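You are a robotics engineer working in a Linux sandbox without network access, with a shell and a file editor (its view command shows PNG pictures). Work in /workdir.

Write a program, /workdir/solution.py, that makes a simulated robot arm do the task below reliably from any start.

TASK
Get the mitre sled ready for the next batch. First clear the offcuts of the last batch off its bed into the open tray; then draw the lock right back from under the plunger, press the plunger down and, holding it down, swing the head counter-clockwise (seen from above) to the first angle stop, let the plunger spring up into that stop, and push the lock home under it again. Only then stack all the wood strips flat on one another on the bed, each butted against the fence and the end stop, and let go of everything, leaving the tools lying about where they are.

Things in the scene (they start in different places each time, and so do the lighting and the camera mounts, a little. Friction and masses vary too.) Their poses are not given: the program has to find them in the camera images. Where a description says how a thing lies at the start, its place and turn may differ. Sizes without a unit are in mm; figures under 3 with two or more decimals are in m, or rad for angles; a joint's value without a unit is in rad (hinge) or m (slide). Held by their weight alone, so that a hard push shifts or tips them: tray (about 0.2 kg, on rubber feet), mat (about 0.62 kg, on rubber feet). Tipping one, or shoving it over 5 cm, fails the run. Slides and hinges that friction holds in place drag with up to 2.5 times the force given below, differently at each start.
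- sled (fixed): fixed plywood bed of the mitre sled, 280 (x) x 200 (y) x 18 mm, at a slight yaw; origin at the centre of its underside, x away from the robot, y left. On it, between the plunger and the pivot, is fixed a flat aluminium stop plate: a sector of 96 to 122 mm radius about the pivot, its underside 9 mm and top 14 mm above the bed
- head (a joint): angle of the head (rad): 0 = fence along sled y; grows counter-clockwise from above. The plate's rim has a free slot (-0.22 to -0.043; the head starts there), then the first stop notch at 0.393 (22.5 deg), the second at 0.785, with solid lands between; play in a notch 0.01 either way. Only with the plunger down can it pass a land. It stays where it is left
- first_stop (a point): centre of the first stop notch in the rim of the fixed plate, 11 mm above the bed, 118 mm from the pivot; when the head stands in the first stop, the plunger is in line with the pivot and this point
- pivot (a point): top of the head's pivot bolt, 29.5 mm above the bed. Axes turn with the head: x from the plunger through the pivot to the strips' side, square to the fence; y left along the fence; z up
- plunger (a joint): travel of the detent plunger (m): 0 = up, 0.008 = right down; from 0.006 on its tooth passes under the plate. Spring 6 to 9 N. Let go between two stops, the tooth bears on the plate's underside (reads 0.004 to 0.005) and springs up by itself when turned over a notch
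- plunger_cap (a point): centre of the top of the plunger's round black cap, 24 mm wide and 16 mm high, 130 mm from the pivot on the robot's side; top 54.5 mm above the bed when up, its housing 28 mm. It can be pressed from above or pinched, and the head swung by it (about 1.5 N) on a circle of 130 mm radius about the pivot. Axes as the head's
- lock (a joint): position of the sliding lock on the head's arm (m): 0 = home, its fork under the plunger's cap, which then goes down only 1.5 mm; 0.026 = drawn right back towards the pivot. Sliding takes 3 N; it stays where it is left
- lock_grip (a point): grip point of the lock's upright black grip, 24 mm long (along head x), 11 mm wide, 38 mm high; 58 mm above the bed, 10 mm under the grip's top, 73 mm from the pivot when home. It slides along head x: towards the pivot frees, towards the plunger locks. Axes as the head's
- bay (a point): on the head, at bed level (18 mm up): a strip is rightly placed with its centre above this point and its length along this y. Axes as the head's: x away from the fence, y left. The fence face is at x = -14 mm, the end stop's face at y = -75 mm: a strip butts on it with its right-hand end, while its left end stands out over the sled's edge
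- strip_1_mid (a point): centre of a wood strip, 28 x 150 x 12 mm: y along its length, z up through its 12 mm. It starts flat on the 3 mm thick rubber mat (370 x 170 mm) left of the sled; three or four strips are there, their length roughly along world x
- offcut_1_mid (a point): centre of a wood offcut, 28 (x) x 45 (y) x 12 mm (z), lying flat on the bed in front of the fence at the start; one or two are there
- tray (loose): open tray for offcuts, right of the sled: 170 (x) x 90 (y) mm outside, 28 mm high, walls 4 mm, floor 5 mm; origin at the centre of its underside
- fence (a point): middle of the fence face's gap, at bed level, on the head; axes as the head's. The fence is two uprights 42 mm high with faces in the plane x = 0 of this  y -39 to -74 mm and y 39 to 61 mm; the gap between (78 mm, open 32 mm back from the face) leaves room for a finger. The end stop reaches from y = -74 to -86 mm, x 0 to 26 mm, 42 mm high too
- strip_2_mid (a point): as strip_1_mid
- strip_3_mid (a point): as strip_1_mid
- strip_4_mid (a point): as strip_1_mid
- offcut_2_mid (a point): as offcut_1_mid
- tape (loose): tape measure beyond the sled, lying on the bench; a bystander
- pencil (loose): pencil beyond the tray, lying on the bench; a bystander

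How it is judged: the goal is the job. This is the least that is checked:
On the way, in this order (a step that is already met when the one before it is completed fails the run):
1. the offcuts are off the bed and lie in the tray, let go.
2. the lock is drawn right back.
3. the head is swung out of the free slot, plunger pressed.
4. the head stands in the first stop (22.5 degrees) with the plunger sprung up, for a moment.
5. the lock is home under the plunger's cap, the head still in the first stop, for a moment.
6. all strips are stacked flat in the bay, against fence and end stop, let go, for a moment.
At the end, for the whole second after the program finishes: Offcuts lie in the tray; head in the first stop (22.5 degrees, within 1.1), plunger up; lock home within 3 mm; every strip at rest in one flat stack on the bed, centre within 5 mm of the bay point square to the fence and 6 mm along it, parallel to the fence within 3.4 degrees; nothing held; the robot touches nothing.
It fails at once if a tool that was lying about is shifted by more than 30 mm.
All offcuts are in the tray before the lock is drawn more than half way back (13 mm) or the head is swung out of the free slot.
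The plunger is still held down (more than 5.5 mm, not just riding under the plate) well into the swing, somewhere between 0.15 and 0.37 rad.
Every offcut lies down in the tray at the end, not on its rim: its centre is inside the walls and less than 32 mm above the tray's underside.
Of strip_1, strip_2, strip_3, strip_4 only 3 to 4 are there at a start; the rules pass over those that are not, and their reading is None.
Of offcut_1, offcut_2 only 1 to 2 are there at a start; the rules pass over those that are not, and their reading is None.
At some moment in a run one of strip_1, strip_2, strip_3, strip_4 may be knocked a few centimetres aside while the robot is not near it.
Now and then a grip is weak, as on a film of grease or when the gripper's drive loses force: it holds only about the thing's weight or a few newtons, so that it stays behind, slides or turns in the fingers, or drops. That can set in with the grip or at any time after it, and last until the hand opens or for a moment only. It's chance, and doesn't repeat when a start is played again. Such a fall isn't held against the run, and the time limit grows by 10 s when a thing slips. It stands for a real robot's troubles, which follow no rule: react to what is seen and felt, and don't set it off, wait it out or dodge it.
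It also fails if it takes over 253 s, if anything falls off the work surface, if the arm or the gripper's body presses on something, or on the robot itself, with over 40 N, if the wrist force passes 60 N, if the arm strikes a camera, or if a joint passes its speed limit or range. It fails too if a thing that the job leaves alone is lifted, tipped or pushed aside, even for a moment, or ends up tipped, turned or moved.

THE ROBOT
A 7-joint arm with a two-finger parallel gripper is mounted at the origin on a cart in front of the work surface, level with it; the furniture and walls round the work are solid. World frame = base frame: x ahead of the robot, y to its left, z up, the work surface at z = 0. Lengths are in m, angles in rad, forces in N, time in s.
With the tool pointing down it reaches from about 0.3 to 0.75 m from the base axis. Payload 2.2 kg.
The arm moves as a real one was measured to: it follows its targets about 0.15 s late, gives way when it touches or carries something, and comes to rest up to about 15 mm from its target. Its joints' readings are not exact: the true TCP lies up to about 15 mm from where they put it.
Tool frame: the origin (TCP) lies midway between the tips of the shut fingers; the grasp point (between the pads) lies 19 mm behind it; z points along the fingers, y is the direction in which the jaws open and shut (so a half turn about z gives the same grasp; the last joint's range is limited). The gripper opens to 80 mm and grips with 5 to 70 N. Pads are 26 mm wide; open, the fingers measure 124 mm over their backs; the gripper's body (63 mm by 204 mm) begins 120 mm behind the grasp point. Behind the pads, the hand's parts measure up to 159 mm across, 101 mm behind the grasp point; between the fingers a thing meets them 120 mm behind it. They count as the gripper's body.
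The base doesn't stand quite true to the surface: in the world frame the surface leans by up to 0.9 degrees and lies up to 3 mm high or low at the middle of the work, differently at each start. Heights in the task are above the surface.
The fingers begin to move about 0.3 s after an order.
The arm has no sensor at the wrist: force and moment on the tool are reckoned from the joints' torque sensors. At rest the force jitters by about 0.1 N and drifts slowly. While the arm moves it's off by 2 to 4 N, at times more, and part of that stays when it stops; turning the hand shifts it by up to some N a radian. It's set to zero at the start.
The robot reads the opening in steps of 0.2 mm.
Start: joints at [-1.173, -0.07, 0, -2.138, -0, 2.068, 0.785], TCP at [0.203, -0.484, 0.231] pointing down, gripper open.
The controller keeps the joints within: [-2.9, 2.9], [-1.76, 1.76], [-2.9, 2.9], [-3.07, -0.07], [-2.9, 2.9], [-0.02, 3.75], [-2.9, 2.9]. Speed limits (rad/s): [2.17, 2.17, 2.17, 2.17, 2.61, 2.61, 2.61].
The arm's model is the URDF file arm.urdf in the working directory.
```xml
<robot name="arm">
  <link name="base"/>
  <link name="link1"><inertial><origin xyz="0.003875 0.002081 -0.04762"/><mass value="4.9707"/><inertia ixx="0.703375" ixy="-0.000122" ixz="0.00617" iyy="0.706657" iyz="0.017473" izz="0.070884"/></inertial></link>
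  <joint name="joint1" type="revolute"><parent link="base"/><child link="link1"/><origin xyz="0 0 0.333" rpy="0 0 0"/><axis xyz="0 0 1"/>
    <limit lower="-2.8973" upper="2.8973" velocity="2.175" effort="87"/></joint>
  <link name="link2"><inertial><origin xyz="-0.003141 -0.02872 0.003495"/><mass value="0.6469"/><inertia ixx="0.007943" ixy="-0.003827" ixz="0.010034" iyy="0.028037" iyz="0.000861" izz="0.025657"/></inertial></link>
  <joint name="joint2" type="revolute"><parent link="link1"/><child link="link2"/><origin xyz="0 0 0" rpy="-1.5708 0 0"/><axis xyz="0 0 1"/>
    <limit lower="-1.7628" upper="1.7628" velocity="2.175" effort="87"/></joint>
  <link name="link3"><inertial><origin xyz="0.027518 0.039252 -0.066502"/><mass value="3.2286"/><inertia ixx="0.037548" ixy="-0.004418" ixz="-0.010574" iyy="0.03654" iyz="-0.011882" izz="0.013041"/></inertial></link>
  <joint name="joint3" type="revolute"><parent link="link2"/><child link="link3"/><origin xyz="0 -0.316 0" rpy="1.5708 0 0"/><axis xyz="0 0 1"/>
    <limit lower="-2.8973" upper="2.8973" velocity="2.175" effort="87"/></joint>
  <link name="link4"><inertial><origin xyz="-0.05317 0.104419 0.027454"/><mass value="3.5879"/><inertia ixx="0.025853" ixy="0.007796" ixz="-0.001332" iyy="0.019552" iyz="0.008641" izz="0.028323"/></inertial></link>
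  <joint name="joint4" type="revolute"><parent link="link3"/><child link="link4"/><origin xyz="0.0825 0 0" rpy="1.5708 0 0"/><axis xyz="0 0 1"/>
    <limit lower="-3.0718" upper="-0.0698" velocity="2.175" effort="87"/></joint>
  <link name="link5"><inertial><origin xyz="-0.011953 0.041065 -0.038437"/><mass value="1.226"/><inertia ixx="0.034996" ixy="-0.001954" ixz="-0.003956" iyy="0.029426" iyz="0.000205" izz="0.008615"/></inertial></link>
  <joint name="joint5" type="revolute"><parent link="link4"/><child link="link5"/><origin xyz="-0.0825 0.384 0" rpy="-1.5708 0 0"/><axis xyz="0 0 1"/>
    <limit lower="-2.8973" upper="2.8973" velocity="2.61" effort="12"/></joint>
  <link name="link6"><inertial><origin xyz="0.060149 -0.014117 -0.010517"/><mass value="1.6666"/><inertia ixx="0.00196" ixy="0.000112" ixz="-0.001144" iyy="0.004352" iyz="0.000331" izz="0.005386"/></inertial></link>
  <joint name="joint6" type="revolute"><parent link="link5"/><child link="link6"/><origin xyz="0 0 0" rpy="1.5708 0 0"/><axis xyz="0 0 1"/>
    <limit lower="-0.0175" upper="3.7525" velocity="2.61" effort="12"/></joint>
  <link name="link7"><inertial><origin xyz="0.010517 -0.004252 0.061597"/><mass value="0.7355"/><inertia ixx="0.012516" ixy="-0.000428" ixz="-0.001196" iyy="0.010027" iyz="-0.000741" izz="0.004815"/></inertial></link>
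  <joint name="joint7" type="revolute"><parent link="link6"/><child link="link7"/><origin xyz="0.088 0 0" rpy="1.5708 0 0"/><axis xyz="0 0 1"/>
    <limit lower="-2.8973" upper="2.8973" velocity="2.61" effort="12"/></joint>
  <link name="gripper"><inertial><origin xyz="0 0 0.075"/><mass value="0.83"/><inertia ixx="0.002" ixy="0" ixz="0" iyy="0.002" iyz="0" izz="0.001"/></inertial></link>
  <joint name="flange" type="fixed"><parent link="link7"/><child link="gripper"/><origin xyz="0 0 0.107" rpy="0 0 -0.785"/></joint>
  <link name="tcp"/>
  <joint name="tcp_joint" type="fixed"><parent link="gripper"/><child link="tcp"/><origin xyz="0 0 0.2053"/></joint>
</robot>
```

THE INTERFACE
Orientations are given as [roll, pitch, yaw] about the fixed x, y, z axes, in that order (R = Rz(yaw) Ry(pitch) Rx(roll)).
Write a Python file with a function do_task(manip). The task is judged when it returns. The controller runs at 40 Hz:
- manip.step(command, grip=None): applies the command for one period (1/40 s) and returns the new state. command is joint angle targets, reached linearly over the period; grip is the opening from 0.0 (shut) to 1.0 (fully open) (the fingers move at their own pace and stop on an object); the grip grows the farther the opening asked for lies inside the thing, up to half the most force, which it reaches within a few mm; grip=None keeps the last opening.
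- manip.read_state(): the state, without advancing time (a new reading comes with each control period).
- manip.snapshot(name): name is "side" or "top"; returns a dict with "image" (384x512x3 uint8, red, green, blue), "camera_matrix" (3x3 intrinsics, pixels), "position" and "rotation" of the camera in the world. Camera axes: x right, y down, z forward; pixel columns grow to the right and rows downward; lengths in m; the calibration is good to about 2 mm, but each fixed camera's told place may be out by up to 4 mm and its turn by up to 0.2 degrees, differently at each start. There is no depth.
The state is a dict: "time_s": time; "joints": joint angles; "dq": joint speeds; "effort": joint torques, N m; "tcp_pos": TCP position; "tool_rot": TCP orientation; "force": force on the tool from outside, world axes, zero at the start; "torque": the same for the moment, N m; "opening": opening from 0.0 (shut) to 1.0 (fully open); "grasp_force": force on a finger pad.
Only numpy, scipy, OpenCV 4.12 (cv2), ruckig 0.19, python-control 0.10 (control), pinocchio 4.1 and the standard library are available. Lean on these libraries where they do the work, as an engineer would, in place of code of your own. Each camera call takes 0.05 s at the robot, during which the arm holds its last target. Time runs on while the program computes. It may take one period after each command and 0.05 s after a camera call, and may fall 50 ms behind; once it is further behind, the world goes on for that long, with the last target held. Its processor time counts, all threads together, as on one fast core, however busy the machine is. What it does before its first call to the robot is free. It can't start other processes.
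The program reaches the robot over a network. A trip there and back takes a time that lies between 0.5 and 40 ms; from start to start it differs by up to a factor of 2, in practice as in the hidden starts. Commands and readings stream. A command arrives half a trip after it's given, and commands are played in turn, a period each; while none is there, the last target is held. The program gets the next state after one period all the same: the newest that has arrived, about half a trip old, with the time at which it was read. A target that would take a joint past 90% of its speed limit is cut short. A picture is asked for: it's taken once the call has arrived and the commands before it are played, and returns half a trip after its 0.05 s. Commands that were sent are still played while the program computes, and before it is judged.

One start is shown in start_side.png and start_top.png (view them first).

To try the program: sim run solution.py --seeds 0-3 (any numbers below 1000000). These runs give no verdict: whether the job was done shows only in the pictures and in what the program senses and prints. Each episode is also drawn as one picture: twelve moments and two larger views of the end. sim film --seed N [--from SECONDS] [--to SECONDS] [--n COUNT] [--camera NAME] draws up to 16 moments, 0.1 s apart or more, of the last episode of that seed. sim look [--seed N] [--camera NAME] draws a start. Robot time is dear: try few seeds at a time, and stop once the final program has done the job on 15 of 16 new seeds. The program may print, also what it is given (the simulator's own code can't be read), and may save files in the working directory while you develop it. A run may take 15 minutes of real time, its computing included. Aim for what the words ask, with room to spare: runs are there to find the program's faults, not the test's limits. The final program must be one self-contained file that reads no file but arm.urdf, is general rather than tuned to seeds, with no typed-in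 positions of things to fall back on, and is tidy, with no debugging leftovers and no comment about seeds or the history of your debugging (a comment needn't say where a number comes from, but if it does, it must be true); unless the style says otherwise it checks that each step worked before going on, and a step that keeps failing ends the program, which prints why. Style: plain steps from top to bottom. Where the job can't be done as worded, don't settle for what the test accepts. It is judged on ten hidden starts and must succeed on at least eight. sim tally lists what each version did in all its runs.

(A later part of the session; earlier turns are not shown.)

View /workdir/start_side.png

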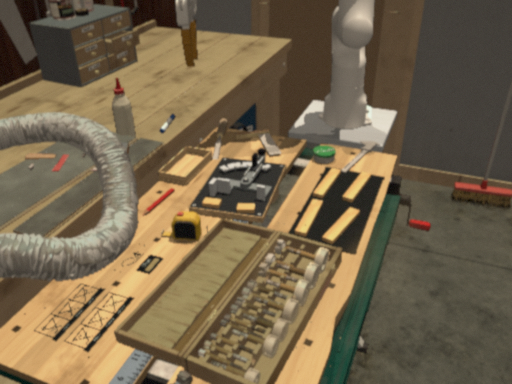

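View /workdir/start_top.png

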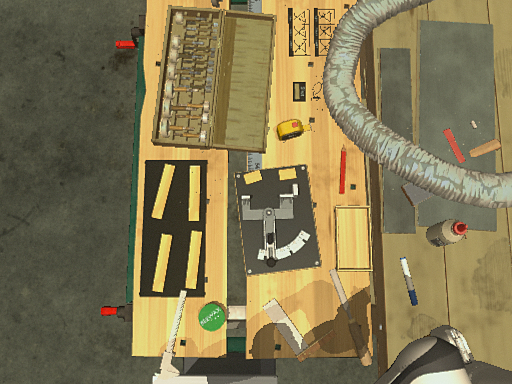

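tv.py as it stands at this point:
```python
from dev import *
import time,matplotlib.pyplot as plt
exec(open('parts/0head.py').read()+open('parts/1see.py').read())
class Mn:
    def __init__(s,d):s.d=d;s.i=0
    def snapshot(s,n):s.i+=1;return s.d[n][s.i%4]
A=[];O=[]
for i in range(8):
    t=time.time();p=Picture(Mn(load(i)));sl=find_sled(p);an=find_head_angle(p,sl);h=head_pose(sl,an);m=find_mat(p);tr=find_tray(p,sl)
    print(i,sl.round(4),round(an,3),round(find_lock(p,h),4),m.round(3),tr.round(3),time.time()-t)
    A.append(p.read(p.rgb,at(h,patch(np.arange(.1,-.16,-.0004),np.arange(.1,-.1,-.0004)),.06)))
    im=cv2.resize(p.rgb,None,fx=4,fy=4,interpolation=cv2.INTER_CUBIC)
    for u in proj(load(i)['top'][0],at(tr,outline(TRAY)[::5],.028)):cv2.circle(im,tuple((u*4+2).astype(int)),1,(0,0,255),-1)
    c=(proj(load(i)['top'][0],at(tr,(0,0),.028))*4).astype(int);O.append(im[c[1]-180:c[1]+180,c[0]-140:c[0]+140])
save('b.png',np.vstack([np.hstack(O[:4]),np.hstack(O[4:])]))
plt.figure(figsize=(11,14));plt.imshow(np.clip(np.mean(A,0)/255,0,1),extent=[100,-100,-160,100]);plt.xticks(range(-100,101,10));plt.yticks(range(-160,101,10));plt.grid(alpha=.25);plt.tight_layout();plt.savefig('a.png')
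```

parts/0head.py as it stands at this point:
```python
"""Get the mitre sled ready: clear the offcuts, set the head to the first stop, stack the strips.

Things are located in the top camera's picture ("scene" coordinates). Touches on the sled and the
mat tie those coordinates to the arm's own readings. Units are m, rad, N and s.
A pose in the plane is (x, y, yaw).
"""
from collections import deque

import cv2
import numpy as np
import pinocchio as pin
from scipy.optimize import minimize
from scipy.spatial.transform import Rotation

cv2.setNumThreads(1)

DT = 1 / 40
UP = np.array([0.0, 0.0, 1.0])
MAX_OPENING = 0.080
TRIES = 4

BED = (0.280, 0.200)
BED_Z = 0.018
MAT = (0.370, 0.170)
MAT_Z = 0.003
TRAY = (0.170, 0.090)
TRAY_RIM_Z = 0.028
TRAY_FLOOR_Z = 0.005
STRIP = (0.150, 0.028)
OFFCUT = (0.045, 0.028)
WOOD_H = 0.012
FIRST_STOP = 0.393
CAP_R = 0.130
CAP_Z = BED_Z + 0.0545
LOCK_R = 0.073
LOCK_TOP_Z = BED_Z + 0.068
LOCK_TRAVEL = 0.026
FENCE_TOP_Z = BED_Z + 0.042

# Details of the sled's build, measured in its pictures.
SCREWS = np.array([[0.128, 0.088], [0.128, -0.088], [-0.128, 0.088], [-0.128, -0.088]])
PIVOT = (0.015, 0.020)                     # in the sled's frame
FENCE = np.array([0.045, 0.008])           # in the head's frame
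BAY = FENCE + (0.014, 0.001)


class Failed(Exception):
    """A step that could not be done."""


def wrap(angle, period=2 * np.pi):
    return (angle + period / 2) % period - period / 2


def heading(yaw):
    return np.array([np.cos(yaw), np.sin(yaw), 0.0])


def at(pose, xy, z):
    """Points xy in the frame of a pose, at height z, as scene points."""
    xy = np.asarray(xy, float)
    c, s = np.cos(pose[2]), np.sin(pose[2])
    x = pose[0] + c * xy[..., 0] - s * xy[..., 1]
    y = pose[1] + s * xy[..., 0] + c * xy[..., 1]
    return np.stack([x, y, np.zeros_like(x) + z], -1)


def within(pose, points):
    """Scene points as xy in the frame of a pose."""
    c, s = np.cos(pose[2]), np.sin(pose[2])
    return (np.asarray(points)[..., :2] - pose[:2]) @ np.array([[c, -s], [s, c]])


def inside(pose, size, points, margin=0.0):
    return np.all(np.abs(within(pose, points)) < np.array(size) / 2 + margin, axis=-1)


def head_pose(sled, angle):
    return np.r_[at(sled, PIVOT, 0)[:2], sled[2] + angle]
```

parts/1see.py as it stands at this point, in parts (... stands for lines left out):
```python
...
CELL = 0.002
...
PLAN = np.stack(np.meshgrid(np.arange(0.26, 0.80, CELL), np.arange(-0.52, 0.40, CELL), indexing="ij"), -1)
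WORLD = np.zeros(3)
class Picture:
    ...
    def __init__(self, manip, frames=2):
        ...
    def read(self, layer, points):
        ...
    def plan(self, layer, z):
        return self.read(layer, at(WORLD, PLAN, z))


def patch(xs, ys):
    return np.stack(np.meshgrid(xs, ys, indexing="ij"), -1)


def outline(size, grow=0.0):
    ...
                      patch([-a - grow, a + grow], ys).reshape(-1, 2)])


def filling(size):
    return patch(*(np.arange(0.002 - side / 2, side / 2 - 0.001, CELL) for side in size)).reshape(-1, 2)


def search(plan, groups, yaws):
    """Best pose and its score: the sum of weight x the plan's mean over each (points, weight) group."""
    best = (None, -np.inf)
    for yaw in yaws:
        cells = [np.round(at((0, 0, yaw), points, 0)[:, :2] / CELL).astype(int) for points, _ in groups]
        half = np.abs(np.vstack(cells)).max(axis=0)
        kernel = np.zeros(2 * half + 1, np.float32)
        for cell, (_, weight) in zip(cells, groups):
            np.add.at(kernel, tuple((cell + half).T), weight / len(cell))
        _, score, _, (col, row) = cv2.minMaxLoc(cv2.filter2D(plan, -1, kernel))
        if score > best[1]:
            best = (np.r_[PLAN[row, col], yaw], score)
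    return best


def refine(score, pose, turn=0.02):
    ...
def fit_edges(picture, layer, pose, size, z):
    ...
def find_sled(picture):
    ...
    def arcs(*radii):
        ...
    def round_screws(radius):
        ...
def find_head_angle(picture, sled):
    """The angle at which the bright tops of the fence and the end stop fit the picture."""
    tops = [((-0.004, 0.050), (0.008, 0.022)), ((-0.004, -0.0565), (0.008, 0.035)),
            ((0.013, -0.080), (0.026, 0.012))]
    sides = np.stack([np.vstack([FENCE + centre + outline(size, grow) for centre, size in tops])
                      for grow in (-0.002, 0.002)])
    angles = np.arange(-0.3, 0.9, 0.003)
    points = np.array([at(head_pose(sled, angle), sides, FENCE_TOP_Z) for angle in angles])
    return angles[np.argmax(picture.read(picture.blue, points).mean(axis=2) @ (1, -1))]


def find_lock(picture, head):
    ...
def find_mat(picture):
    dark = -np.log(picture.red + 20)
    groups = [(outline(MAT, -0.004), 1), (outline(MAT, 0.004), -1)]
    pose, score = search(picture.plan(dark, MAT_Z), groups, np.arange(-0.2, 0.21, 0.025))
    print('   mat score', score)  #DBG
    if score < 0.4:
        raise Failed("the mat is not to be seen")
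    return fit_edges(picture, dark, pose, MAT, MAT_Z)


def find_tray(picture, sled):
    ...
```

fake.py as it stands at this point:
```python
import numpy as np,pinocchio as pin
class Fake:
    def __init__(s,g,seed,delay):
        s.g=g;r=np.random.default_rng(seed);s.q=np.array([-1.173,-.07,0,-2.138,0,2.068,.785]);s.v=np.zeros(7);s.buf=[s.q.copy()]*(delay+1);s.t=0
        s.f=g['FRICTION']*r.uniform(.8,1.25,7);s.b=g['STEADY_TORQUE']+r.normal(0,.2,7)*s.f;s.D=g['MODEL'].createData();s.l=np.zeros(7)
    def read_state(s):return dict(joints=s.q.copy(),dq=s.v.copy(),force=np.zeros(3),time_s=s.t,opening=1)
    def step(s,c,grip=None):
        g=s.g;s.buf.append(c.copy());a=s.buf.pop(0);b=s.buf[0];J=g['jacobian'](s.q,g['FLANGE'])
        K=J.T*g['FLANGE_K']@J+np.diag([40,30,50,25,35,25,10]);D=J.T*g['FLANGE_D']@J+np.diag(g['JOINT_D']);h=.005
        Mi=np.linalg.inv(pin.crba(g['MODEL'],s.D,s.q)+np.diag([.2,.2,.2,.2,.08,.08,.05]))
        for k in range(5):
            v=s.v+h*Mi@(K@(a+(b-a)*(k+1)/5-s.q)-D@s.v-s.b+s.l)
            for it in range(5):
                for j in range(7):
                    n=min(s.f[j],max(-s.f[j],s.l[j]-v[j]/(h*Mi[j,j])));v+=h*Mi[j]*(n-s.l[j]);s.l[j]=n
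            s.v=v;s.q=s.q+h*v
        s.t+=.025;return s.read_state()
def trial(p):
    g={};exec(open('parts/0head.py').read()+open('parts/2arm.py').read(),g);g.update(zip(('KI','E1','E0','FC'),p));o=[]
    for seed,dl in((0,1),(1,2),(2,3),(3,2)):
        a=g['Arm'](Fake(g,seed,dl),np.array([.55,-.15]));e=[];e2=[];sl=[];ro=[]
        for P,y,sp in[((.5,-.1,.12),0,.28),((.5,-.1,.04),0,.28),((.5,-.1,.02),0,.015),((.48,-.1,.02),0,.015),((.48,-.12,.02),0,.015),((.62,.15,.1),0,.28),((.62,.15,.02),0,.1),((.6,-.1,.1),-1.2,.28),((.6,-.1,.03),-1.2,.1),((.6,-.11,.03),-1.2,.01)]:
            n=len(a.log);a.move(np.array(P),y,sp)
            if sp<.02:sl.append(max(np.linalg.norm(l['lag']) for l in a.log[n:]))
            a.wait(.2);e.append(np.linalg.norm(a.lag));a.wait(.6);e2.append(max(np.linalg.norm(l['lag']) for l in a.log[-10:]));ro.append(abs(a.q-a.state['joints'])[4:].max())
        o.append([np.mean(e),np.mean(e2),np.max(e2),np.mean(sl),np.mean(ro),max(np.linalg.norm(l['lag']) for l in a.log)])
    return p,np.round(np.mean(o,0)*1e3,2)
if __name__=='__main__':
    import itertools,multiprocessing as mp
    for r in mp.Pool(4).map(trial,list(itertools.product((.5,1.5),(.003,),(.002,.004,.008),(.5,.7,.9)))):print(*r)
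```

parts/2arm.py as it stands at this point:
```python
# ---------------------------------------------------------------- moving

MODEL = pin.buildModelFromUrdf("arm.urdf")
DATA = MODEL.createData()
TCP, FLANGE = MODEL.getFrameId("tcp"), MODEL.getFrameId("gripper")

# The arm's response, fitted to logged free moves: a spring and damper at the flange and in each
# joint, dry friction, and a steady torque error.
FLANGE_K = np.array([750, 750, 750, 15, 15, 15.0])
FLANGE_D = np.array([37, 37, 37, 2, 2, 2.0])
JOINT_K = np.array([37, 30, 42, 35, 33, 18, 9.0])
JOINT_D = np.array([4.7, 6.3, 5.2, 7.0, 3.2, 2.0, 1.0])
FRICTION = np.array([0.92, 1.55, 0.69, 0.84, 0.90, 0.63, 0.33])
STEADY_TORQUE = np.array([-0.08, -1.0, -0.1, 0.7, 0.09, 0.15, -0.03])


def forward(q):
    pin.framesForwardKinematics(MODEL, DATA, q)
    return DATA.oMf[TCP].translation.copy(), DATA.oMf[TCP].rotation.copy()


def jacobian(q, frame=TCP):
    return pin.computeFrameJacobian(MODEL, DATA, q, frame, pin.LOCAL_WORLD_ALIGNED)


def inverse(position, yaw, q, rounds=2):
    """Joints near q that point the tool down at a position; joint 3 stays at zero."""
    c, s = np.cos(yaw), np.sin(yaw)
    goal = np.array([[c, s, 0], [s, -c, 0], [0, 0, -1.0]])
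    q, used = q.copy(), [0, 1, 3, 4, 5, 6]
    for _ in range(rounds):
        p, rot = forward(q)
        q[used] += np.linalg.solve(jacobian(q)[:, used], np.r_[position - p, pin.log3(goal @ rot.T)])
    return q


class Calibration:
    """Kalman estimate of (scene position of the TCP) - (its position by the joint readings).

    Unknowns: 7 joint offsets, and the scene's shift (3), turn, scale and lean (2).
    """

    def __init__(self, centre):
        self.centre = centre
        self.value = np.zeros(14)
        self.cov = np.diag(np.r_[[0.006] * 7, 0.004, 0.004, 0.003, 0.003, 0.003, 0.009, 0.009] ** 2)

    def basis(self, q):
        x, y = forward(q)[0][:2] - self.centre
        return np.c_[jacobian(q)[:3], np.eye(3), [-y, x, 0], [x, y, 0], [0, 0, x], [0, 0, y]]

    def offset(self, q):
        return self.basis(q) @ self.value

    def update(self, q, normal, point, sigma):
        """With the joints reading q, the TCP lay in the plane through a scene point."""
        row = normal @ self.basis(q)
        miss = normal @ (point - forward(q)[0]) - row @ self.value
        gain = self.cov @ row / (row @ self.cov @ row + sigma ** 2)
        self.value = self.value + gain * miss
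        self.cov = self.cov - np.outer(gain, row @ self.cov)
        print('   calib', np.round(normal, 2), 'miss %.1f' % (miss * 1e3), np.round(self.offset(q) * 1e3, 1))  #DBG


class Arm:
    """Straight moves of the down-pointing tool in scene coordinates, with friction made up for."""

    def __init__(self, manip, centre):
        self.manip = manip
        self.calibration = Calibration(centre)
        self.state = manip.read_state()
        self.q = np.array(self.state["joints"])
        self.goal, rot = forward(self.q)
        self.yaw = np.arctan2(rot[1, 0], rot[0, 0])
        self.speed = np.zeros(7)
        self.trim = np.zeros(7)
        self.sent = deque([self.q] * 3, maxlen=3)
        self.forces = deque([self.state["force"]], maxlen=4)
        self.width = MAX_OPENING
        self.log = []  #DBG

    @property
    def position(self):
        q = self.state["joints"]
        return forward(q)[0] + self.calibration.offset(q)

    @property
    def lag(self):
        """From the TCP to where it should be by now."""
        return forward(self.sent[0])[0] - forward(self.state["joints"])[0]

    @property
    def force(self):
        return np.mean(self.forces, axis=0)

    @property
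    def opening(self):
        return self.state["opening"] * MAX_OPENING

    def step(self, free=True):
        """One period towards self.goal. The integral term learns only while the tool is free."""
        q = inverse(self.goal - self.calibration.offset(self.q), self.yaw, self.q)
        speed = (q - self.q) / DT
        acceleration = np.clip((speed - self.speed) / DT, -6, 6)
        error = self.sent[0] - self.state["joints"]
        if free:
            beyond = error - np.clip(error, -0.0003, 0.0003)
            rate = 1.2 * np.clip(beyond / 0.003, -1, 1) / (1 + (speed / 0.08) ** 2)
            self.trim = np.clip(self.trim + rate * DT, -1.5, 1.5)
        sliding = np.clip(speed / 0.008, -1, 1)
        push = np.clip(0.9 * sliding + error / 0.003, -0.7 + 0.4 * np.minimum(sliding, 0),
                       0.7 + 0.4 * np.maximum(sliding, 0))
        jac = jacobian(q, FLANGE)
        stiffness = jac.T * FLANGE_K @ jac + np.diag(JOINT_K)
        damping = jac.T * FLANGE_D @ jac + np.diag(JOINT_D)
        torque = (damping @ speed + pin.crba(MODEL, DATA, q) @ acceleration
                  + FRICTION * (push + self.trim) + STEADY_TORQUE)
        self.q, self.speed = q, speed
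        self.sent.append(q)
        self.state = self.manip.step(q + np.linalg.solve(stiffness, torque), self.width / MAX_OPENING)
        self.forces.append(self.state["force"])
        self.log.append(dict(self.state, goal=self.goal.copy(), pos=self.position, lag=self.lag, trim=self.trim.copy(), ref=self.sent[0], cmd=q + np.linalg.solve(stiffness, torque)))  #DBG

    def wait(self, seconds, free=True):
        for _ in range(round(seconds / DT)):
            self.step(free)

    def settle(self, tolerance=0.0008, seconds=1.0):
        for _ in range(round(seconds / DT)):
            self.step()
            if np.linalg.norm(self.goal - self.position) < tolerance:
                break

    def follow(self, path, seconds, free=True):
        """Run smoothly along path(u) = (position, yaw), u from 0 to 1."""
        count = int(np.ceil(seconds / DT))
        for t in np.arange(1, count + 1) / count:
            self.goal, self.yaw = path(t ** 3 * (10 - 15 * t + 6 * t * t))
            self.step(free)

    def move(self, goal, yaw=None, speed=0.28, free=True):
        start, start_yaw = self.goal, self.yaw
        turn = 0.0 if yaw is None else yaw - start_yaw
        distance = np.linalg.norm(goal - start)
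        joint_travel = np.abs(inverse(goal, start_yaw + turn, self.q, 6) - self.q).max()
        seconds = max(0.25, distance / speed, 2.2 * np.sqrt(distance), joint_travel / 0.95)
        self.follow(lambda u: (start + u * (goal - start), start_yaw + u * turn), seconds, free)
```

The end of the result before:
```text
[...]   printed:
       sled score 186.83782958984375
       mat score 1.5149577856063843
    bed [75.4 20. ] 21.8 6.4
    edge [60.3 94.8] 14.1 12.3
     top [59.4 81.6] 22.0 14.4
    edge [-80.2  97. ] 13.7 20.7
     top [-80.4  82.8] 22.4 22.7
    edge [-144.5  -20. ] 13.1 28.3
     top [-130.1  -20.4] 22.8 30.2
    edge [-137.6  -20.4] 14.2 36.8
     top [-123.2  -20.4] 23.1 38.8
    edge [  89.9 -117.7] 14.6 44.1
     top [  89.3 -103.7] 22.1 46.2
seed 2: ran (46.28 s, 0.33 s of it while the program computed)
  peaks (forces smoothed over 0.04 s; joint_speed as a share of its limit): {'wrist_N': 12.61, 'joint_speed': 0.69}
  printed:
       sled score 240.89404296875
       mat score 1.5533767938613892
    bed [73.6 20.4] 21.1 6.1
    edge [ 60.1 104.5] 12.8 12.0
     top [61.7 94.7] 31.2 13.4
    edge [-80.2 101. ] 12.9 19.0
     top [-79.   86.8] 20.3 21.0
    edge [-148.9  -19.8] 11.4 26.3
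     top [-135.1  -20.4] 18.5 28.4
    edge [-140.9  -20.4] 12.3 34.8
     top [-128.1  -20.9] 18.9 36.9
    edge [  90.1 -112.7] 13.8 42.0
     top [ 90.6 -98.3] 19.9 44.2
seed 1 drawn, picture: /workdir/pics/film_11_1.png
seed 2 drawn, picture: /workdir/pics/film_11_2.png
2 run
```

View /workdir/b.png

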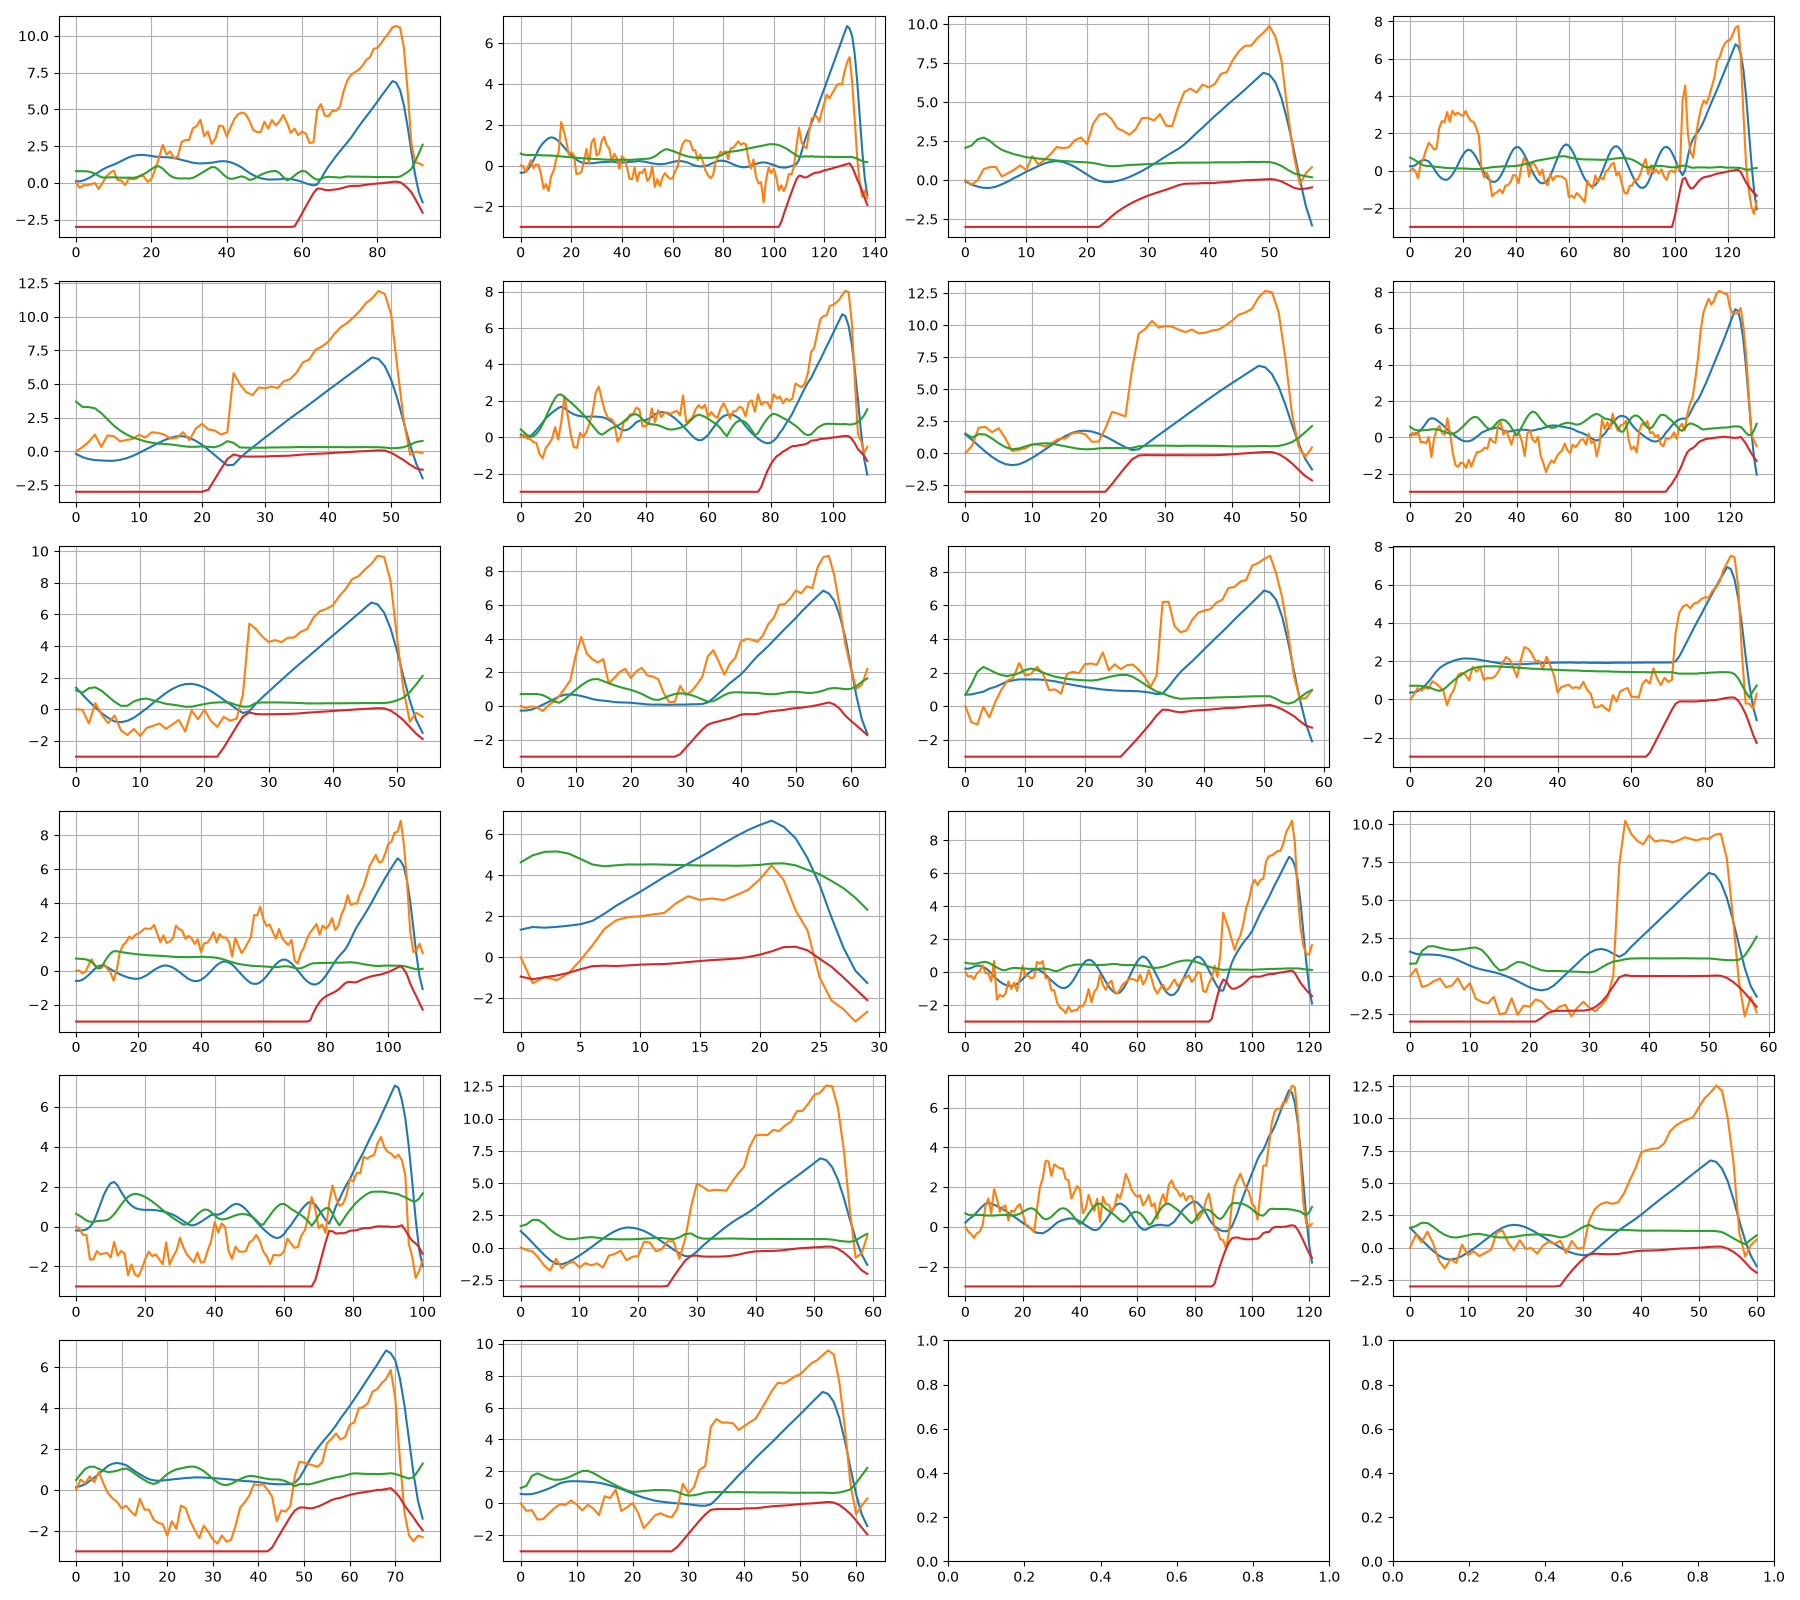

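```bash
cd /workdir; python3 - <<'E'
import re
def sub(f,a,b):
    s=open(f).read();assert a in s,a;open(f,'w').write(s.replace(a,b))
f='parts/0head.py'
sub(f,'''BAY = FENCE + (0.014, 0.001)
''','''BAY = FENCE + (0.014, 0.001)
UPRIGHTS = [(FENCE + (-0.004, 0.050), (0.008, 0.022)),        # centre and size: fence, fence, end stop
            (FENCE + (-0.004, -0.0565), (0.008, 0.035)),
            (FENCE + (0.013, -0.080), (0.026, 0.012))]

PAD_WIDTH = 0.026
TIP_GAP = 0.0025                           # the fingertips stay this far above a piece's underside
TRAVEL_Z = LOCK_TOP_Z + 0.025
CARRY_Z = FENCE_TOP_Z + 0.018
LOOKOUT = np.array([0.29, -0.17, 0.15])    # here the arm does not hide the work from the camera
''')
f='parts/1see.py'
sub(f,'''    tops = [((-0.004, 0.050), (0.008, 0.022)), ((-0.004, -0.0565), (0.008, 0.035)),
            ((0.013, -0.080), (0.026, 0.012))]
''','')
sub(f,'[FENCE + centre + outline(size, grow) for centre, size in tops]','[centre + outline(size, grow) for centre, size in UPRIGHTS]')
sub(f,'def search(plan, groups, yaws):','def search(plan, groups, yaws, grid=PLAN):')
sub(f,'PLAN[row, col]','grid[row, col]')
sub(f,'cv2.filter2D(plan, -1, kernel)','cv2.filter2D(plan, -1, kernel, borderType=cv2.BORDER_CONSTANT)')
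sub(f,'''at(WORLD, PLAN, z))
''','''at(WORLD, PLAN, z))

    def ground(self, z):
        """For each pixel, the scene point at height z that it shows."""
        rows, cols = np.indices(self.red.shape)
        rays = np.stack([cols, rows, np.ones_like(rows)], -1) @ (self.rotation @ np.linalg.inv(self.matrix)).T
        return self.position + rays * (z - self.position[2]) / rays[..., 2:]
''')
sub(f,'dark = -np.log(picture.red + 20)','dark = np.log(275 / (picture.red + 20))')
open(f,'a').write('''class Scene:
    """Where the sled, mat and tray are, and what the latest picture shows of the loose wood."""

    def __init__(self, picture):
        self.sled = find_sled(picture)
        self.mat = find_mat(picture)
        self.tray = find_tray(picture, self.sled)
        self.dark_ground = (inside(self.sled, BED, picture.ground(BED_Z), -0.003)
                            | inside(self.mat, MAT, picture.ground(MAT_Z), -0.002))
        self.first = self.picture = self.wood = self.chroma = self.angle = self.head = self.lock = None

    def update(self, picture):
        """Loose wood is what has wood's colour on the bed or mat, or is new since the first picture."""
        self.first = self.first or picture
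        self.picture = picture
        gain = np.median((self.first.rgb[::4, ::4] + 1) / (picture.rgb[::4, ::4] + 1), axis=(0, 1))
        changed = np.abs(picture.rgb * gain - self.first.rgb).max(axis=2) > 9
        warm = picture.warmth > 0.18
        self.wood = np.float32(warm & (self.dark_ground | changed))
        self.chroma = (picture.red - picture.blue) * (self.dark_ground | changed | ~warm)
        self.angle = find_head_angle(picture, self.sled)
        self.head = head_pose(self.sled, self.angle)
        self.lock = find_lock(picture, self.head)

    @property
    def bay(self):
        """Centre of a rightly placed strip, with the head's axes."""
        return np.r_[at(self.head, BAY, 0)[:2], self.head[2]]

    def floor(self, pose):
        """Height of what a piece at this pose lies on."""
        for base, size, z in ((self.sled, BED, BED_Z), (self.mat, MAT, MAT_Z), (self.tray, TRAY, TRAY_FLOOR_Z)):
            if inside(base, size, pose):
                return z
        return 0.0

    def pieces(self, size, weight=1.0):
        """Poses of the wooden rectangles of a size, the best matches first."""
        plan_z = BED_Z + 0.004
        plan = np.float32(self.picture.plan(self.wood, plan_z) * weight)
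        solid = cv2.morphologyEx(np.uint8(plan > 0.3), cv2.MORPH_OPEN, np.ones((3, 3), np.uint8))
        _, labels, boxes, _ = cv2.connectedComponentsWithStats(cv2.dilate(solid, np.ones((7, 7), np.uint8)))
        groups = [(filling(size), 1), (outline(size, 0.004), -0.2)]
        found = []
        for label, (col, row, cols, rows, _) in enumerate(boxes[1:], 1):
            box = np.s_[row:row + rows, col:col + cols]
            blob = plan[box] * (labels[box] == label)
            while blob.sum() * CELL ** 2 > 0.5 * size[0] * size[1]:
                pose, score = search(blob, groups, np.arange(-np.pi / 2, np.pi / 2, 0.05), PLAN[box])
                if score < 0.58:
                    break
                blob[inside(pose, size, PLAN[box], 0.001)] = 0
                z, eye = self.floor(pose) + WOOD_H - 0.002, self.picture.position
                pose[:2] += (eye[:2] - pose[:2]) * (z - plan_z) / (eye[2] - plan_z)
                found.append((score, fit_edges(self.picture, self.chroma, pose, size, z)))
        print('   pieces', [(round(s, 2), p.round(4).tolist()) for s, p in found])  #DBG
        return [pose for _, pose in sorted(found, key=lambda item: -item[0])]

    def loose_strips(self):
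        """Wood in the bay counts too little to pass for a strip unless much of it sticks out."""
        return self.pieces(STRIP, np.where(inside(self.bay, STRIP[::-1], PLAN, 0.008), 0.45, 1))

    def stray_offcuts(self):
        """The offcuts that do not lie within the tray's walls."""
        offcuts = self.pieces(OFFCUT, within(self.sled, PLAN)[..., 1] < BED[1] / 2 + 0.01)
        return [pose for pose in offcuts if not inside(self.tray, TRAY, at(pose, outline(OFFCUT), 0)).all()]

    def overhang(self, count):
        """How far a stack of count strips juts out: from the fence at its right and left, and lengthwise."""
        steps = np.arange(-0.008, 0.045, 0.0005)
        lines = [patch(STRIP[1] / 2 + steps, np.linspace(-0.065, -0.035, 12)),
                 patch(STRIP[1] / 2 + steps, np.linspace(0.015, 0.045, 12)),
                 patch(np.linspace(-0.008, 0.010, 12), STRIP[0] / 2 + steps).swapaxes(0, 1)]
        points = at(self.bay, np.stack(lines), BED_Z + count * WOOD_H)
        profiles = self.picture.read(self.chroma, points).mean(axis=2)
        return steps[np.argmax(profiles < profiles[:, :6].mean(axis=1, keepdims=True) / 2, axis=1)]

    def obstacles(self, pieces, size):
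        """Points along the top edges of the head's uprights and of some pieces of wood."""
        return np.vstack([at(self.head, centre + outline(top), FENCE_TOP_Z) for centre, top in UPRIGHTS]
                         + [at(pose, outline(size), self.floor(pose) + WOOD_H) for pose in pieces])


''')
f='parts/2arm.py'
sub(f,'error / 0.003,','error / 0.005,')
sub(f,'2.2 * np.sqrt','2.5 * np.sqrt')
sub(f,'+ STEADY_TORQUE)\n','+ STEADY_TORQUE + self.thrust @ jacobian(q)[:3])\n')
sub(f,'        self.width = MAX','        self.thrust = np.zeros(3)\n        self.width = MAX')
open(f,'a').write('''    def travel(self, goal, yaw, height=TRAVEL_Z):
        """Up, across and down. Of the two yaws that give the same grasp, take the one the wrist can reach."""
        middle = np.arctan2(goal[1], goal[0]) - 0.3
        if self.goal[2] < height - 0.002:
            self.move(np.r_[self.goal[:2], height])
        self.move(np.r_[goal[:2], max(height, goal[2])], middle + wrap(yaw - middle, np.pi))
        if goal[2] < height:
            self.settle(0.002, 0.5)
            self.move(goal, speed=0.1)

    def push(self, direction, reach, speed=0.02, force=0.0):
        """Advance until something stops the tool, leaning on it with some extra force; False if nothing does."""
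        start, pace = self.goal, 0.0
        for _ in range(round((reach / speed + 4) / DT)):
            lag = self.lag @ direction
            if lag > 0.005 and self.thrust @ direction >= force:
                return True
            if (self.position - start) @ direction > reach:
                break
            if force and lag > 0.004:
                self.thrust = self.thrust + direction * 12 * DT
            pace = min(pace + speed / 6, speed * np.clip((0.008 - lag) / 0.003, 0, 1))
            self.goal = self.goal + direction * pace * DT
            self.step(free=lag < 0.0015 and not force)
        return False

    def relax(self, shift=(0, 0, 0)):
        """Stop pushing: aim at where the tool is, plus a shift."""
        self.thrust = np.zeros(3)
        self.move(self.position + shift, free=False)

    def jaws(self, width):
        """Move the fingers and wait until they have stopped."""
        self.width = width
        self.wait(0.4, free=False)
        for _ in range(12):
            before = self.opening
            self.wait(0.1, free=False)
            if abs(self.opening - before) < 0.0005:
                break

    def holds(self, width):
        return abs(self.opening - width) < 0.004


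''')
E
cat > parts/3job.py <<'E'
# ---------------------------------------------------------------- the steps

def look(arm, scene):
    arm.travel(LOOKOUT, -0.6)
    arm.wait(0.2)
    scene.update(Picture(arm.manip))
    dbg(arm, 'look angle %.3f lock %.1f' % (scene.angle, scene.lock * 1e3)); PICS.append(scene.picture.rgb)  #DBG


def finger_thickness(height):
    """Thickness of the wedge-shaped finger at a height above its tip."""
    return 0.0025 + 0.48 * height


def calibrate(arm, scene):
    """Touch the bed's top, left edge and near edge with the shut fingers."""
    sled, depth = scene.sled, 0.008
    ahead, left = heading(sled[2]), heading(sled[2] + np.pi / 2)
    touches = [(at(scene.head, FENCE, BED_Z), -UP),
               (at(sled, (-0.085, BED[1] / 2 + PAD_WIDTH / 2), BED_Z - depth), -left),
               (at(sled, (-BED[0] / 2 - finger_thickness(depth), -0.030), BED_Z - depth), ahead)]
    arm.width = 0.0
    for point, direction in touches:
        arm.travel(point - 0.025 * direction, sled[2] - np.pi / 2)
        arm.settle(0.002)
        if not arm.push(direction, 0.05):
            raise Failed("the sled was not felt where the camera shows it")
        before = arm.calibration.offset(arm.q)
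        arm.calibration.update(arm.state["joints"], direction, point, 0.0006)
        arm.goal = arm.goal + arm.calibration.offset(arm.q) - before
        arm.relax(-0.006 * direction)


def room_for_fingers(grasp, width, floor, obstacles):
    """Free space behind the fingers when they are shut on a piece; grasp is the tool's pose."""
    along, across = np.abs(within(grasp, obstacles)).T
    room = across - width / 2 - finger_thickness(obstacles[:, 2] - floor)
    return room[(along < PAD_WIDTH / 2 + 0.005) & (obstacles[:, 2] > floor)].min(initial=0.020)


def pick(arm, scene, grasp, width, room):
    """Feel for the floor beside a piece and grip it just above; False if it is not in the fingers."""
    floor = scene.floor(grasp)
    arm.width = width + max(room, 0.006)
    arm.travel(at(grasp, (0, 0), floor + WOOD_H + 0.008), grasp[2])
    arm.settle()
    arm.push(-UP, 0.035)
    height = arm.position[2] - floor
    dbg(arm, 'pick floor %.1f room %.1f' % (height * 1e3, room * 1e3), within(grasp, arm.position))  #DBG
    arm.relax(UP * TIP_GAP)
    arm.settle(seconds=0.5)
    return grip(arm, width)


def grip(arm, width):
    opening = arm.width
    arm.jaws(max(0.0, width - 0.016))
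    dbg(arm, 'grip')  #DBG
    if arm.holds(width):
        return True
    arm.jaws(opening)
    return False


def put_down(arm, scene, place, width):
    """Carry the held piece to a place and set it down; False if it was lost on the way."""
    arm.travel(at(place, (0, 0), CARRY_Z), place[2], CARRY_Z)
    if not arm.holds(width):
        return False
    arm.settle(0.002)
    arm.move(at(place, (0, 0), scene.floor(place) + 0.022), speed=0.1)
    arm.push(-UP, 0.035, speed=0.025)
    dbg(arm, 'put down', arm.position)  #DBG
    arm.relax()
    arm.jaws(width + 0.010)
    return True


def clear_offcuts(arm, scene):
    for attempt in range(2 + TRIES):
        offcuts = scene.stray_offcuts()
        if not offcuts:
            return
        pose, obstacles = offcuts[0], scene.obstacles(offcuts[1:], OFFCUT)
        grasps = [(grasp, width, room_for_fingers(grasp, width, scene.floor(pose), obstacles))
                  for grasp, width in ((pose + (0, 0, np.pi / 2), OFFCUT[0]), (pose, OFFCUT[1]))]
        grasp, width, room = max(grasps, key=lambda option: option[2])
        halves = [np.r_[at(scene.tray, (x, 0), 0)[:2], scene.tray[2] + np.pi / 2] for x in (-0.033, 0.033)]
        place = min(halves, key=lambda half: scene.picture.read(
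            scene.wood, at(half, filling((0.06, 0.06)), TRAY_FLOOR_Z + WOOD_H)).mean())
        if not (pick(arm, scene, grasp, width, room) and put_down(arm, scene, place, width)):
            print("An offcut got away; looking again.")
        look(arm, scene)
    if scene.stray_offcuts():
        raise Failed("an offcut could not be put into the tray")


def slide_lock(arm, scene, target):
    """Pinch the lock's grip and slide it to one end of its travel; False if it will not go there."""
    for _ in range(TRIES):
        direction = heading(scene.head[2]) * (1 if target else -1)
        arm.width = 0.035
        arm.travel(at(scene.head, (scene.lock - LOCK_R, 0), LOCK_TOP_Z - 0.020), scene.head[2])
        arm.settle()
        if grip(arm, 0.011):
            dbg(arm, 'lock gripped', within(scene.head, arm.position))  #DBG
            arm.relax()
            arm.push(direction, abs(target - scene.lock) + 0.008, speed=0.025, force=11)
            dbg(arm, 'lock pushed', within(scene.head, arm.position))  #DBG
            arm.relax()
            arm.jaws(0.030)
        look(arm, scene)
        if abs(scene.lock - target) < 0.0028:
            return True
        print("The lock is not at the end of its travel; trying again.")
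    return False


def swing_head(arm, scene):
    """Press the plunger with the fingertips, swing the head by it, and feel it spring up in the stop."""
    def swing_to(angle):
        start = arm.yaw - scene.sled[2]

        def path(u):
            head = head_pose(scene.sled, start + u * (angle - start))
            return at(head, (-CAP_R, 0), bottom), head[2]

        arm.follow(path, 0.4 + 4 * abs(angle - start))
        arm.settle(0.0005, 0.6)

    for _ in range(TRIES):
        arm.width = 0.004
        arm.travel(at(scene.head, (-CAP_R, 0), CAP_Z + 0.008), scene.head[2])
        arm.settle()
        for shift in (0, 0.014, -0.014, 0.028, -0.028):
            arm.push(-UP, 0.025, force=12)
            bottom = arm.position[2]
            dbg(arm, 'pressed', CAP_Z - bottom, within(scene.head, arm.position))  #DBG
            sprung = False
            if CAP_Z - bottom < 0.005:
                arm.relax()
                break
            arm.thrust = -16 * UP
            arm.move(np.r_[arm.goal[:2], bottom], free=False)
            swing_to(FIRST_STOP + shift)
            dbg(arm, 'swung', CAP_Z - arm.position[2], within(head_pose(scene.sled, FIRST_STOP), arm.position))  #DBG
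            # Under a land the cap rises only 4 mm; in the notch it still bears on the fingers at 6 mm.
            bottom = arm.position[2]
            arm.thrust = -4 * UP
            arm.move(np.r_[arm.goal[:2], bottom + 0.006], speed=0.012, free=False)
            arm.wait(0.3, free=False)
            bearing, rise = arm.force[2], arm.position[2] - bottom
            arm.thrust = np.zeros(3)
            arm.move(np.r_[arm.goal[:2], bottom + 0.013], speed=0.02)
            arm.wait(0.3)
            dbg(arm, 'bearing %.1f' % (bearing - arm.force[2]), rise)  #DBG
            sprung = rise > 0.005 and bearing - arm.force[2] > 2
            if sprung:
                break
        look(arm, scene)
        if sprung and abs(scene.angle - FIRST_STOP) < 0.03:
            return
        print("The plunger is not in the first stop; trying again.")
    raise Failed("the head could not be set to the first stop")


def butt_strip(arm, scene, level):
    """Lay the held strip on a number of others, against the end stop and the fence; False if it will not go."""
    bay = scene.bay
    out, left = heading(bay[2]), heading(bay[2] + np.pi / 2)
    rest_z = BED_Z + level * WOOD_H + TIP_GAP
    arm.push(-UP, arm.position[2] - rest_z + 0.006, speed=0.03)
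    dbg(arm, 'landed', arm.position[2] - rest_z, within(bay, arm.position))  #DBG
    landed = abs(arm.position[2] - rest_z) < 0.005
    arm.relax(0.002 * UP)
    if not (landed and arm.holds(STRIP[1])):
        return False
    arm.push(-left, within(bay, arm.position)[1] + 0.018)
    dbg(arm, 'end stop', arm.position[2] - rest_z, within(bay, arm.position))  #DBG
    arm.move(arm.goal + left * ((arm.position - arm.goal) @ left - 0.001), free=False)
    arm.push(-out, within(bay, arm.position)[0] + 0.006)
    dbg(arm, 'fence', arm.position[2] - rest_z, within(bay, arm.position))  #DBG
    arm.move(arm.goal - 0.003 * UP + 0.002 * out, free=False)
    arm.jaws(STRIP[1] + 0.012)
    dbg(arm, 'released', arm.position[2] - rest_z, within(bay, arm.position))  #DBG
    return True


def fetch_strip(arm, scene, strips, level):
    """Bring the strip with the most room round it to the bay; True if it was laid there."""
    options = []
    for index, pose in enumerate(strips):
        obstacles = scene.obstacles(strips[:index] + strips[index + 1:], STRIP)
        room = room_for_fingers(pose, STRIP[1], scene.floor(pose), obstacles)
        on_sled = inside(scene.sled, BED, at(pose, outline(STRIP), 0)).any()
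        options.append((on_sled, room, pose))
    _, room, pose = max(options, key=lambda option: option[:2])
    if not pick(arm, scene, pose, STRIP[1], room):
        return False
    arm.travel(at(scene.bay, (0.008, 0.010), CARRY_Z), scene.bay[2] - np.pi / 2, CARRY_Z)
    arm.settle(0.0015)
    if arm.holds(STRIP[1]) and butt_strip(arm, scene, level):
        return True
    if arm.holds(STRIP[1]):
        put_down(arm, scene, pose, STRIP[1])
    return False


def stack_strips(arm, scene):
    total, stacked = len(scene.loose_strips()), 0
    for _ in range(total + 2 * TRIES):
        strips = scene.loose_strips()
        if stacked:
            dbg(arm, 'overhang', scene.overhang(stacked))  #DBG
        if not strips:
            return
        if fetch_strip(arm, scene, strips, stacked):
            stacked += 1
        else:
            print("A strip got away; looking again.")
        look(arm, scene)
    raise Failed("the strips could not be stacked")


def do_task(manip):
    try:
        scene = Scene(Picture(manip))
        arm = Arm(manip, scene.sled[:2])
        look(arm, scene)
        calibrate(arm, scene)
        clear_offcuts(arm, scene)
        if not slide_lock(arm, scene, LOCK_TRAVEL):
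            raise Failed("the lock could not be drawn back")
        swing_head(arm, scene)
        if not slide_lock(arm, scene, 0.0):
            raise Failed("the lock could not be pushed home")
        stack_strips(arm, scene)
        print("The sled is ready.")
    except Failed as failure:
        print(f"Stopped: {failure}.")
    dump(arm, scene)  #DBG
E
cat > dbg.py <<'E'
import pickle
PICS=[]
def dbg(arm,t,*v):
    print('  %.1f'%arm.state['time_s'],t,*[np.round(np.array(x)*1e3,1) for x in v],'| open %.1f gf %.1f'%(arm.opening*1e3,arm.state['grasp_force']))
def dump(arm,sc):
    p=sc.picture;n='data/r%d.pkl'%(p.position[0]*1e6);print('  ',n)
    pickle.dump(dict(log=arm.log,pics=[x.astype(np.float16) for x in PICS],top=arm.manip.snapshot('top'),side=arm.manip.snapshot('side'),sled=sc.sled,bay=sc.bay),open(n,'wb'))
E
cat > build.sh <<'E'
cat parts/*.py dbg.py > debug.py; cat parts/*.py | grep -v '#DBG' > solution.py
E
sh build.sh; time sim run debug.py --seeds 0
```

```text
seed 0: ran (150.78 s, 2.27 s of it while the program computed)
  peaks (forces smoothed over 0.04 s; joint_speed as a share of its limit): {'wrist_N': 22.43, 'joint_speed': 0.73}
  printed:
       sled score 249.3627471923828
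       mat score 1.4517570734024048
       tray score 0.21904070675373077
      2.3 look angle -0.192 lock -1.5 | open 80.0 gf 0.0
       calib [-0. -0. -1.] miss 6.4 [-3.3  0.7 -6.3]
       calib [ 0.08 -1.   -0.  ] miss -3.9 [-3.8  4.3 -5.2]
       calib [1.   0.08 0.  ] miss -0.5 [-3.3  5.4 -5.1]
       pieces [(0.99, [0.6579, -0.0844, -1.1512]), (0.99, [0.6661, -0.1898, 1.3469])]
      21.7 pick floor 0.9 room 20.0 [-1.5  0.4] | open 64.9 gf 2.2
      22.9 grip | open 42.2 gf 34.9
      26.8 put down [ 486.  -357.4    6.8] | open 42.2 gf 34.9
      30.1 look angle -0.192 lock -1.5 | open 55.0 gf 0.0
       pieces [(0.98, [0.4886, -0.3571, -0.0567]), (0.99, [0.6661, -0.1897, 1.347])]
      34.2 pick floor -0.2 room 20.0 [-0.8 -0.3] | open 64.9 gf 2.7
      35.6 grip | open 42.2 gf 35.0
      39.2 put down [ 551.8 -359.7    4.6] | open 42.2 gf 35.0
      42.6 look angle -0.192 lock -1.5 | open 55.0 gf 0.0
       pieces [(0.98, [0.4884, -0.3573, -0.0402]), (0.98, [0.5548, -0.3558, 0.0157])]
      46.4 grip | open 8.9 gf 35.0
      46.4 lock gripped [-73.4  -0.3] | open 8.9 gf 35.0
      48.6 lock pushed [-46.7  -1. ] | open 8.9 gf 35.0
      51.6 look angle -0.207 lock 24.0 | open 30.0 gf 0.0
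      55.8 pressed 8.6 [-131.4    0.8] | open 4.1 gf 9.5
      59.4 swung 9.2 [-132.1   -0.3] | open 4.1 gf 9.5
      60.8 bearing 0.3 4.9 | open 4.1 gf 0.0
      62.6 pressed 9.3 [-105.4  -74.4] | open 4.1 gf 9.8
      63.9 swung 9.2 [-129.4   -1.9] | open 4.1 gf 8.2
      65.4 bearing 2.8 4.9 | open 4.1 gf 0.0
      67.2 pressed 9.4 [-103.7  -75.8] | open 4.1 gf 9.3
      68.6 swung 9.1 [-128.8   -0.8] | open 4.1 gf 6.9
      70.0 bearing 0.2 5.0 | open 4.1 gf 0.0
      71.8 pressed 9.2 [-109.   -71.8] | open 4.1 gf 8.7
      73.2 swung 9.3 [-130.4   -2.2] | open 4.1 gf 8.9
      74.7 bearing -1.4 5.3 | open 4.1 gf 0.0
      76.4 pressed 9.3 [-104.1  -76.7] | open 4.1 gf 9.0
      77.4 swung 9.0 [-129.6    3.8] | open 4.1 gf 6.5
      78.9 bearing 5.7 7.2 | open 4.1 gf 0.0
      80.6 look angle 0.396 lock 23.5 | open 4.1 gf 0.0
      84.3 grip | open 8.9 gf 35.0
      84.3 lock gripped [-48.9  -0.8] | open 8.9 gf 35.0
      86.6 lock pushed [-76.2  -0.8] | open 8.9 gf 35.0
      89.5 look angle 0.396 lock -2.0 | open 30.0 gf 0.0
       pieces [(0.95, [0.37, 0.1761, -0.0517]), (0.99, [0.4464, 0.0594, -0.0242]), (0.98, [0.6282, 0.1489, -0.1501]), (0.99, [0.6304, 0.071, -0.0175])]
       pieces [(0.95, [0.37, 0.1761, -0.0517]), (0.99, [0.4464, 0.0594, -0.0242]), (0.98, [0.6282, 0.1489, -0.1501]), (0.99, [0.6304, 0.071, -0.0175])]
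      93.9 pick floor 1.9 room 20.0 [1.5 0.4] | open 48.1 gf 3.2
      95.4 grip | open 25.4 gf 34.9
      99.3 landed -1.2 [8.7 9.4] | open 25.4 gf 34.9
      100.6 end stop 0.3 [ 7.7 -2.6] | open 25.4 gf 34.9
      101.7 fence 0.8 [-1.1 -2.2] | open 25.4 gf 35.0
      102.6 released -0.5 [-4.1 -4.8] | open 39.9 gf 0.0
      105.0 look angle 0.396 lock -2.0 | open 39.9 gf 0.0
       pieces [(0.95, [0.37, 0.1761, -0.0516]), (0.99, [0.4466, 0.0594, -0.0246]), (0.98, [0.6282, 0.1489, -0.1503])]
      105.0 overhang [0.5 1.5 2. ] | open 39.9 gf 0.0
      109.8 pick floor 2.0 room 20.0 [-2.1 -0.2] | open 48.1 gf 3.3
      110.7 grip | open 25.4 gf 34.8
      114.4 landed 0.7 [8.8 9.1] | open 25.4 gf 34.8
      115.5 end stop 2.0 [8.6 0.8] | open 25.4 gf 34.8
      116.6 fence 2.8 [-1.5  1.1] | open 25.4 gf 34.9
      117.6 released 1.2 [-4.8 -1.4] | open 39.9 gf 0.0
      119.9 look angle 0.396 lock -2.0 | open 39.9 gf 0.0
       pieces [(0.95, [0.3699, 0.1762, -0.0514]), (0.64, [0.5125, -0.3571, -0.0088]), (0.98, [0.6283, 0.1489, -0.1504])]
      119.9 overhang [0.5 1.  2. ] | open 39.9 gf 0.0
      124.2 pick floor 2.5 room 20.0 [-0.6 -0.5] | open 48.1 gf 3.4
      125.6 grip | open 25.4 gf 34.9
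      129.0 landed -0.6 [9.4 9.2] | open 25.4 gf 34.9
      130.1 end stop -0.0 [ 9.3 -1.6] | open 25.4 gf 34.9
      131.3 fence 1.3 [-1.7 -1.2] | open 25.4 gf 35.0
      132.2 released -0.4 [-5.7 -3.5] | open 39.9 gf 0.0
      134.5 look angle 0.396 lock -2.0 | open 39.9 gf 0.0
       pieces [(0.94, [0.37, 0.1762, -0.0508])]
      134.5 overhang [0.5 1.  2.5] | open 39.9 gf 0.0
      138.6 pick floor 2.7 room 20.0 [1.  0.9] | open 48.1 gf 5.0
      140.0 grip | open 25.4 gf 34.8
      143.2 landed -0.5 [8.4 8.8] | open 25.4 gf 34.9
      144.4 end stop 1.5 [ 8.3 -2.4] | open 25.4 gf 34.9
      145.6 fence 1.7 [-1.6 -1.8] | open 25.4 gf 35.0
      146.5 released 0.0 [-4.7 -3.6] | open 39.9 gf 0.0
      148.7 look angle 0.393 lock -2.0 | open 39.9 gf 0.0
       pieces []
      148.7 overhang [0.5 1.5 3. ] | open 39.9 gf 0.0
    The sled is ready.
       data/r387196.pkl
seed 0 drawn, picture: /workdir/pics/film_12_0.png
1 run

real	4m1.826s
user	0m0.044s
sys	0m0.009s
```

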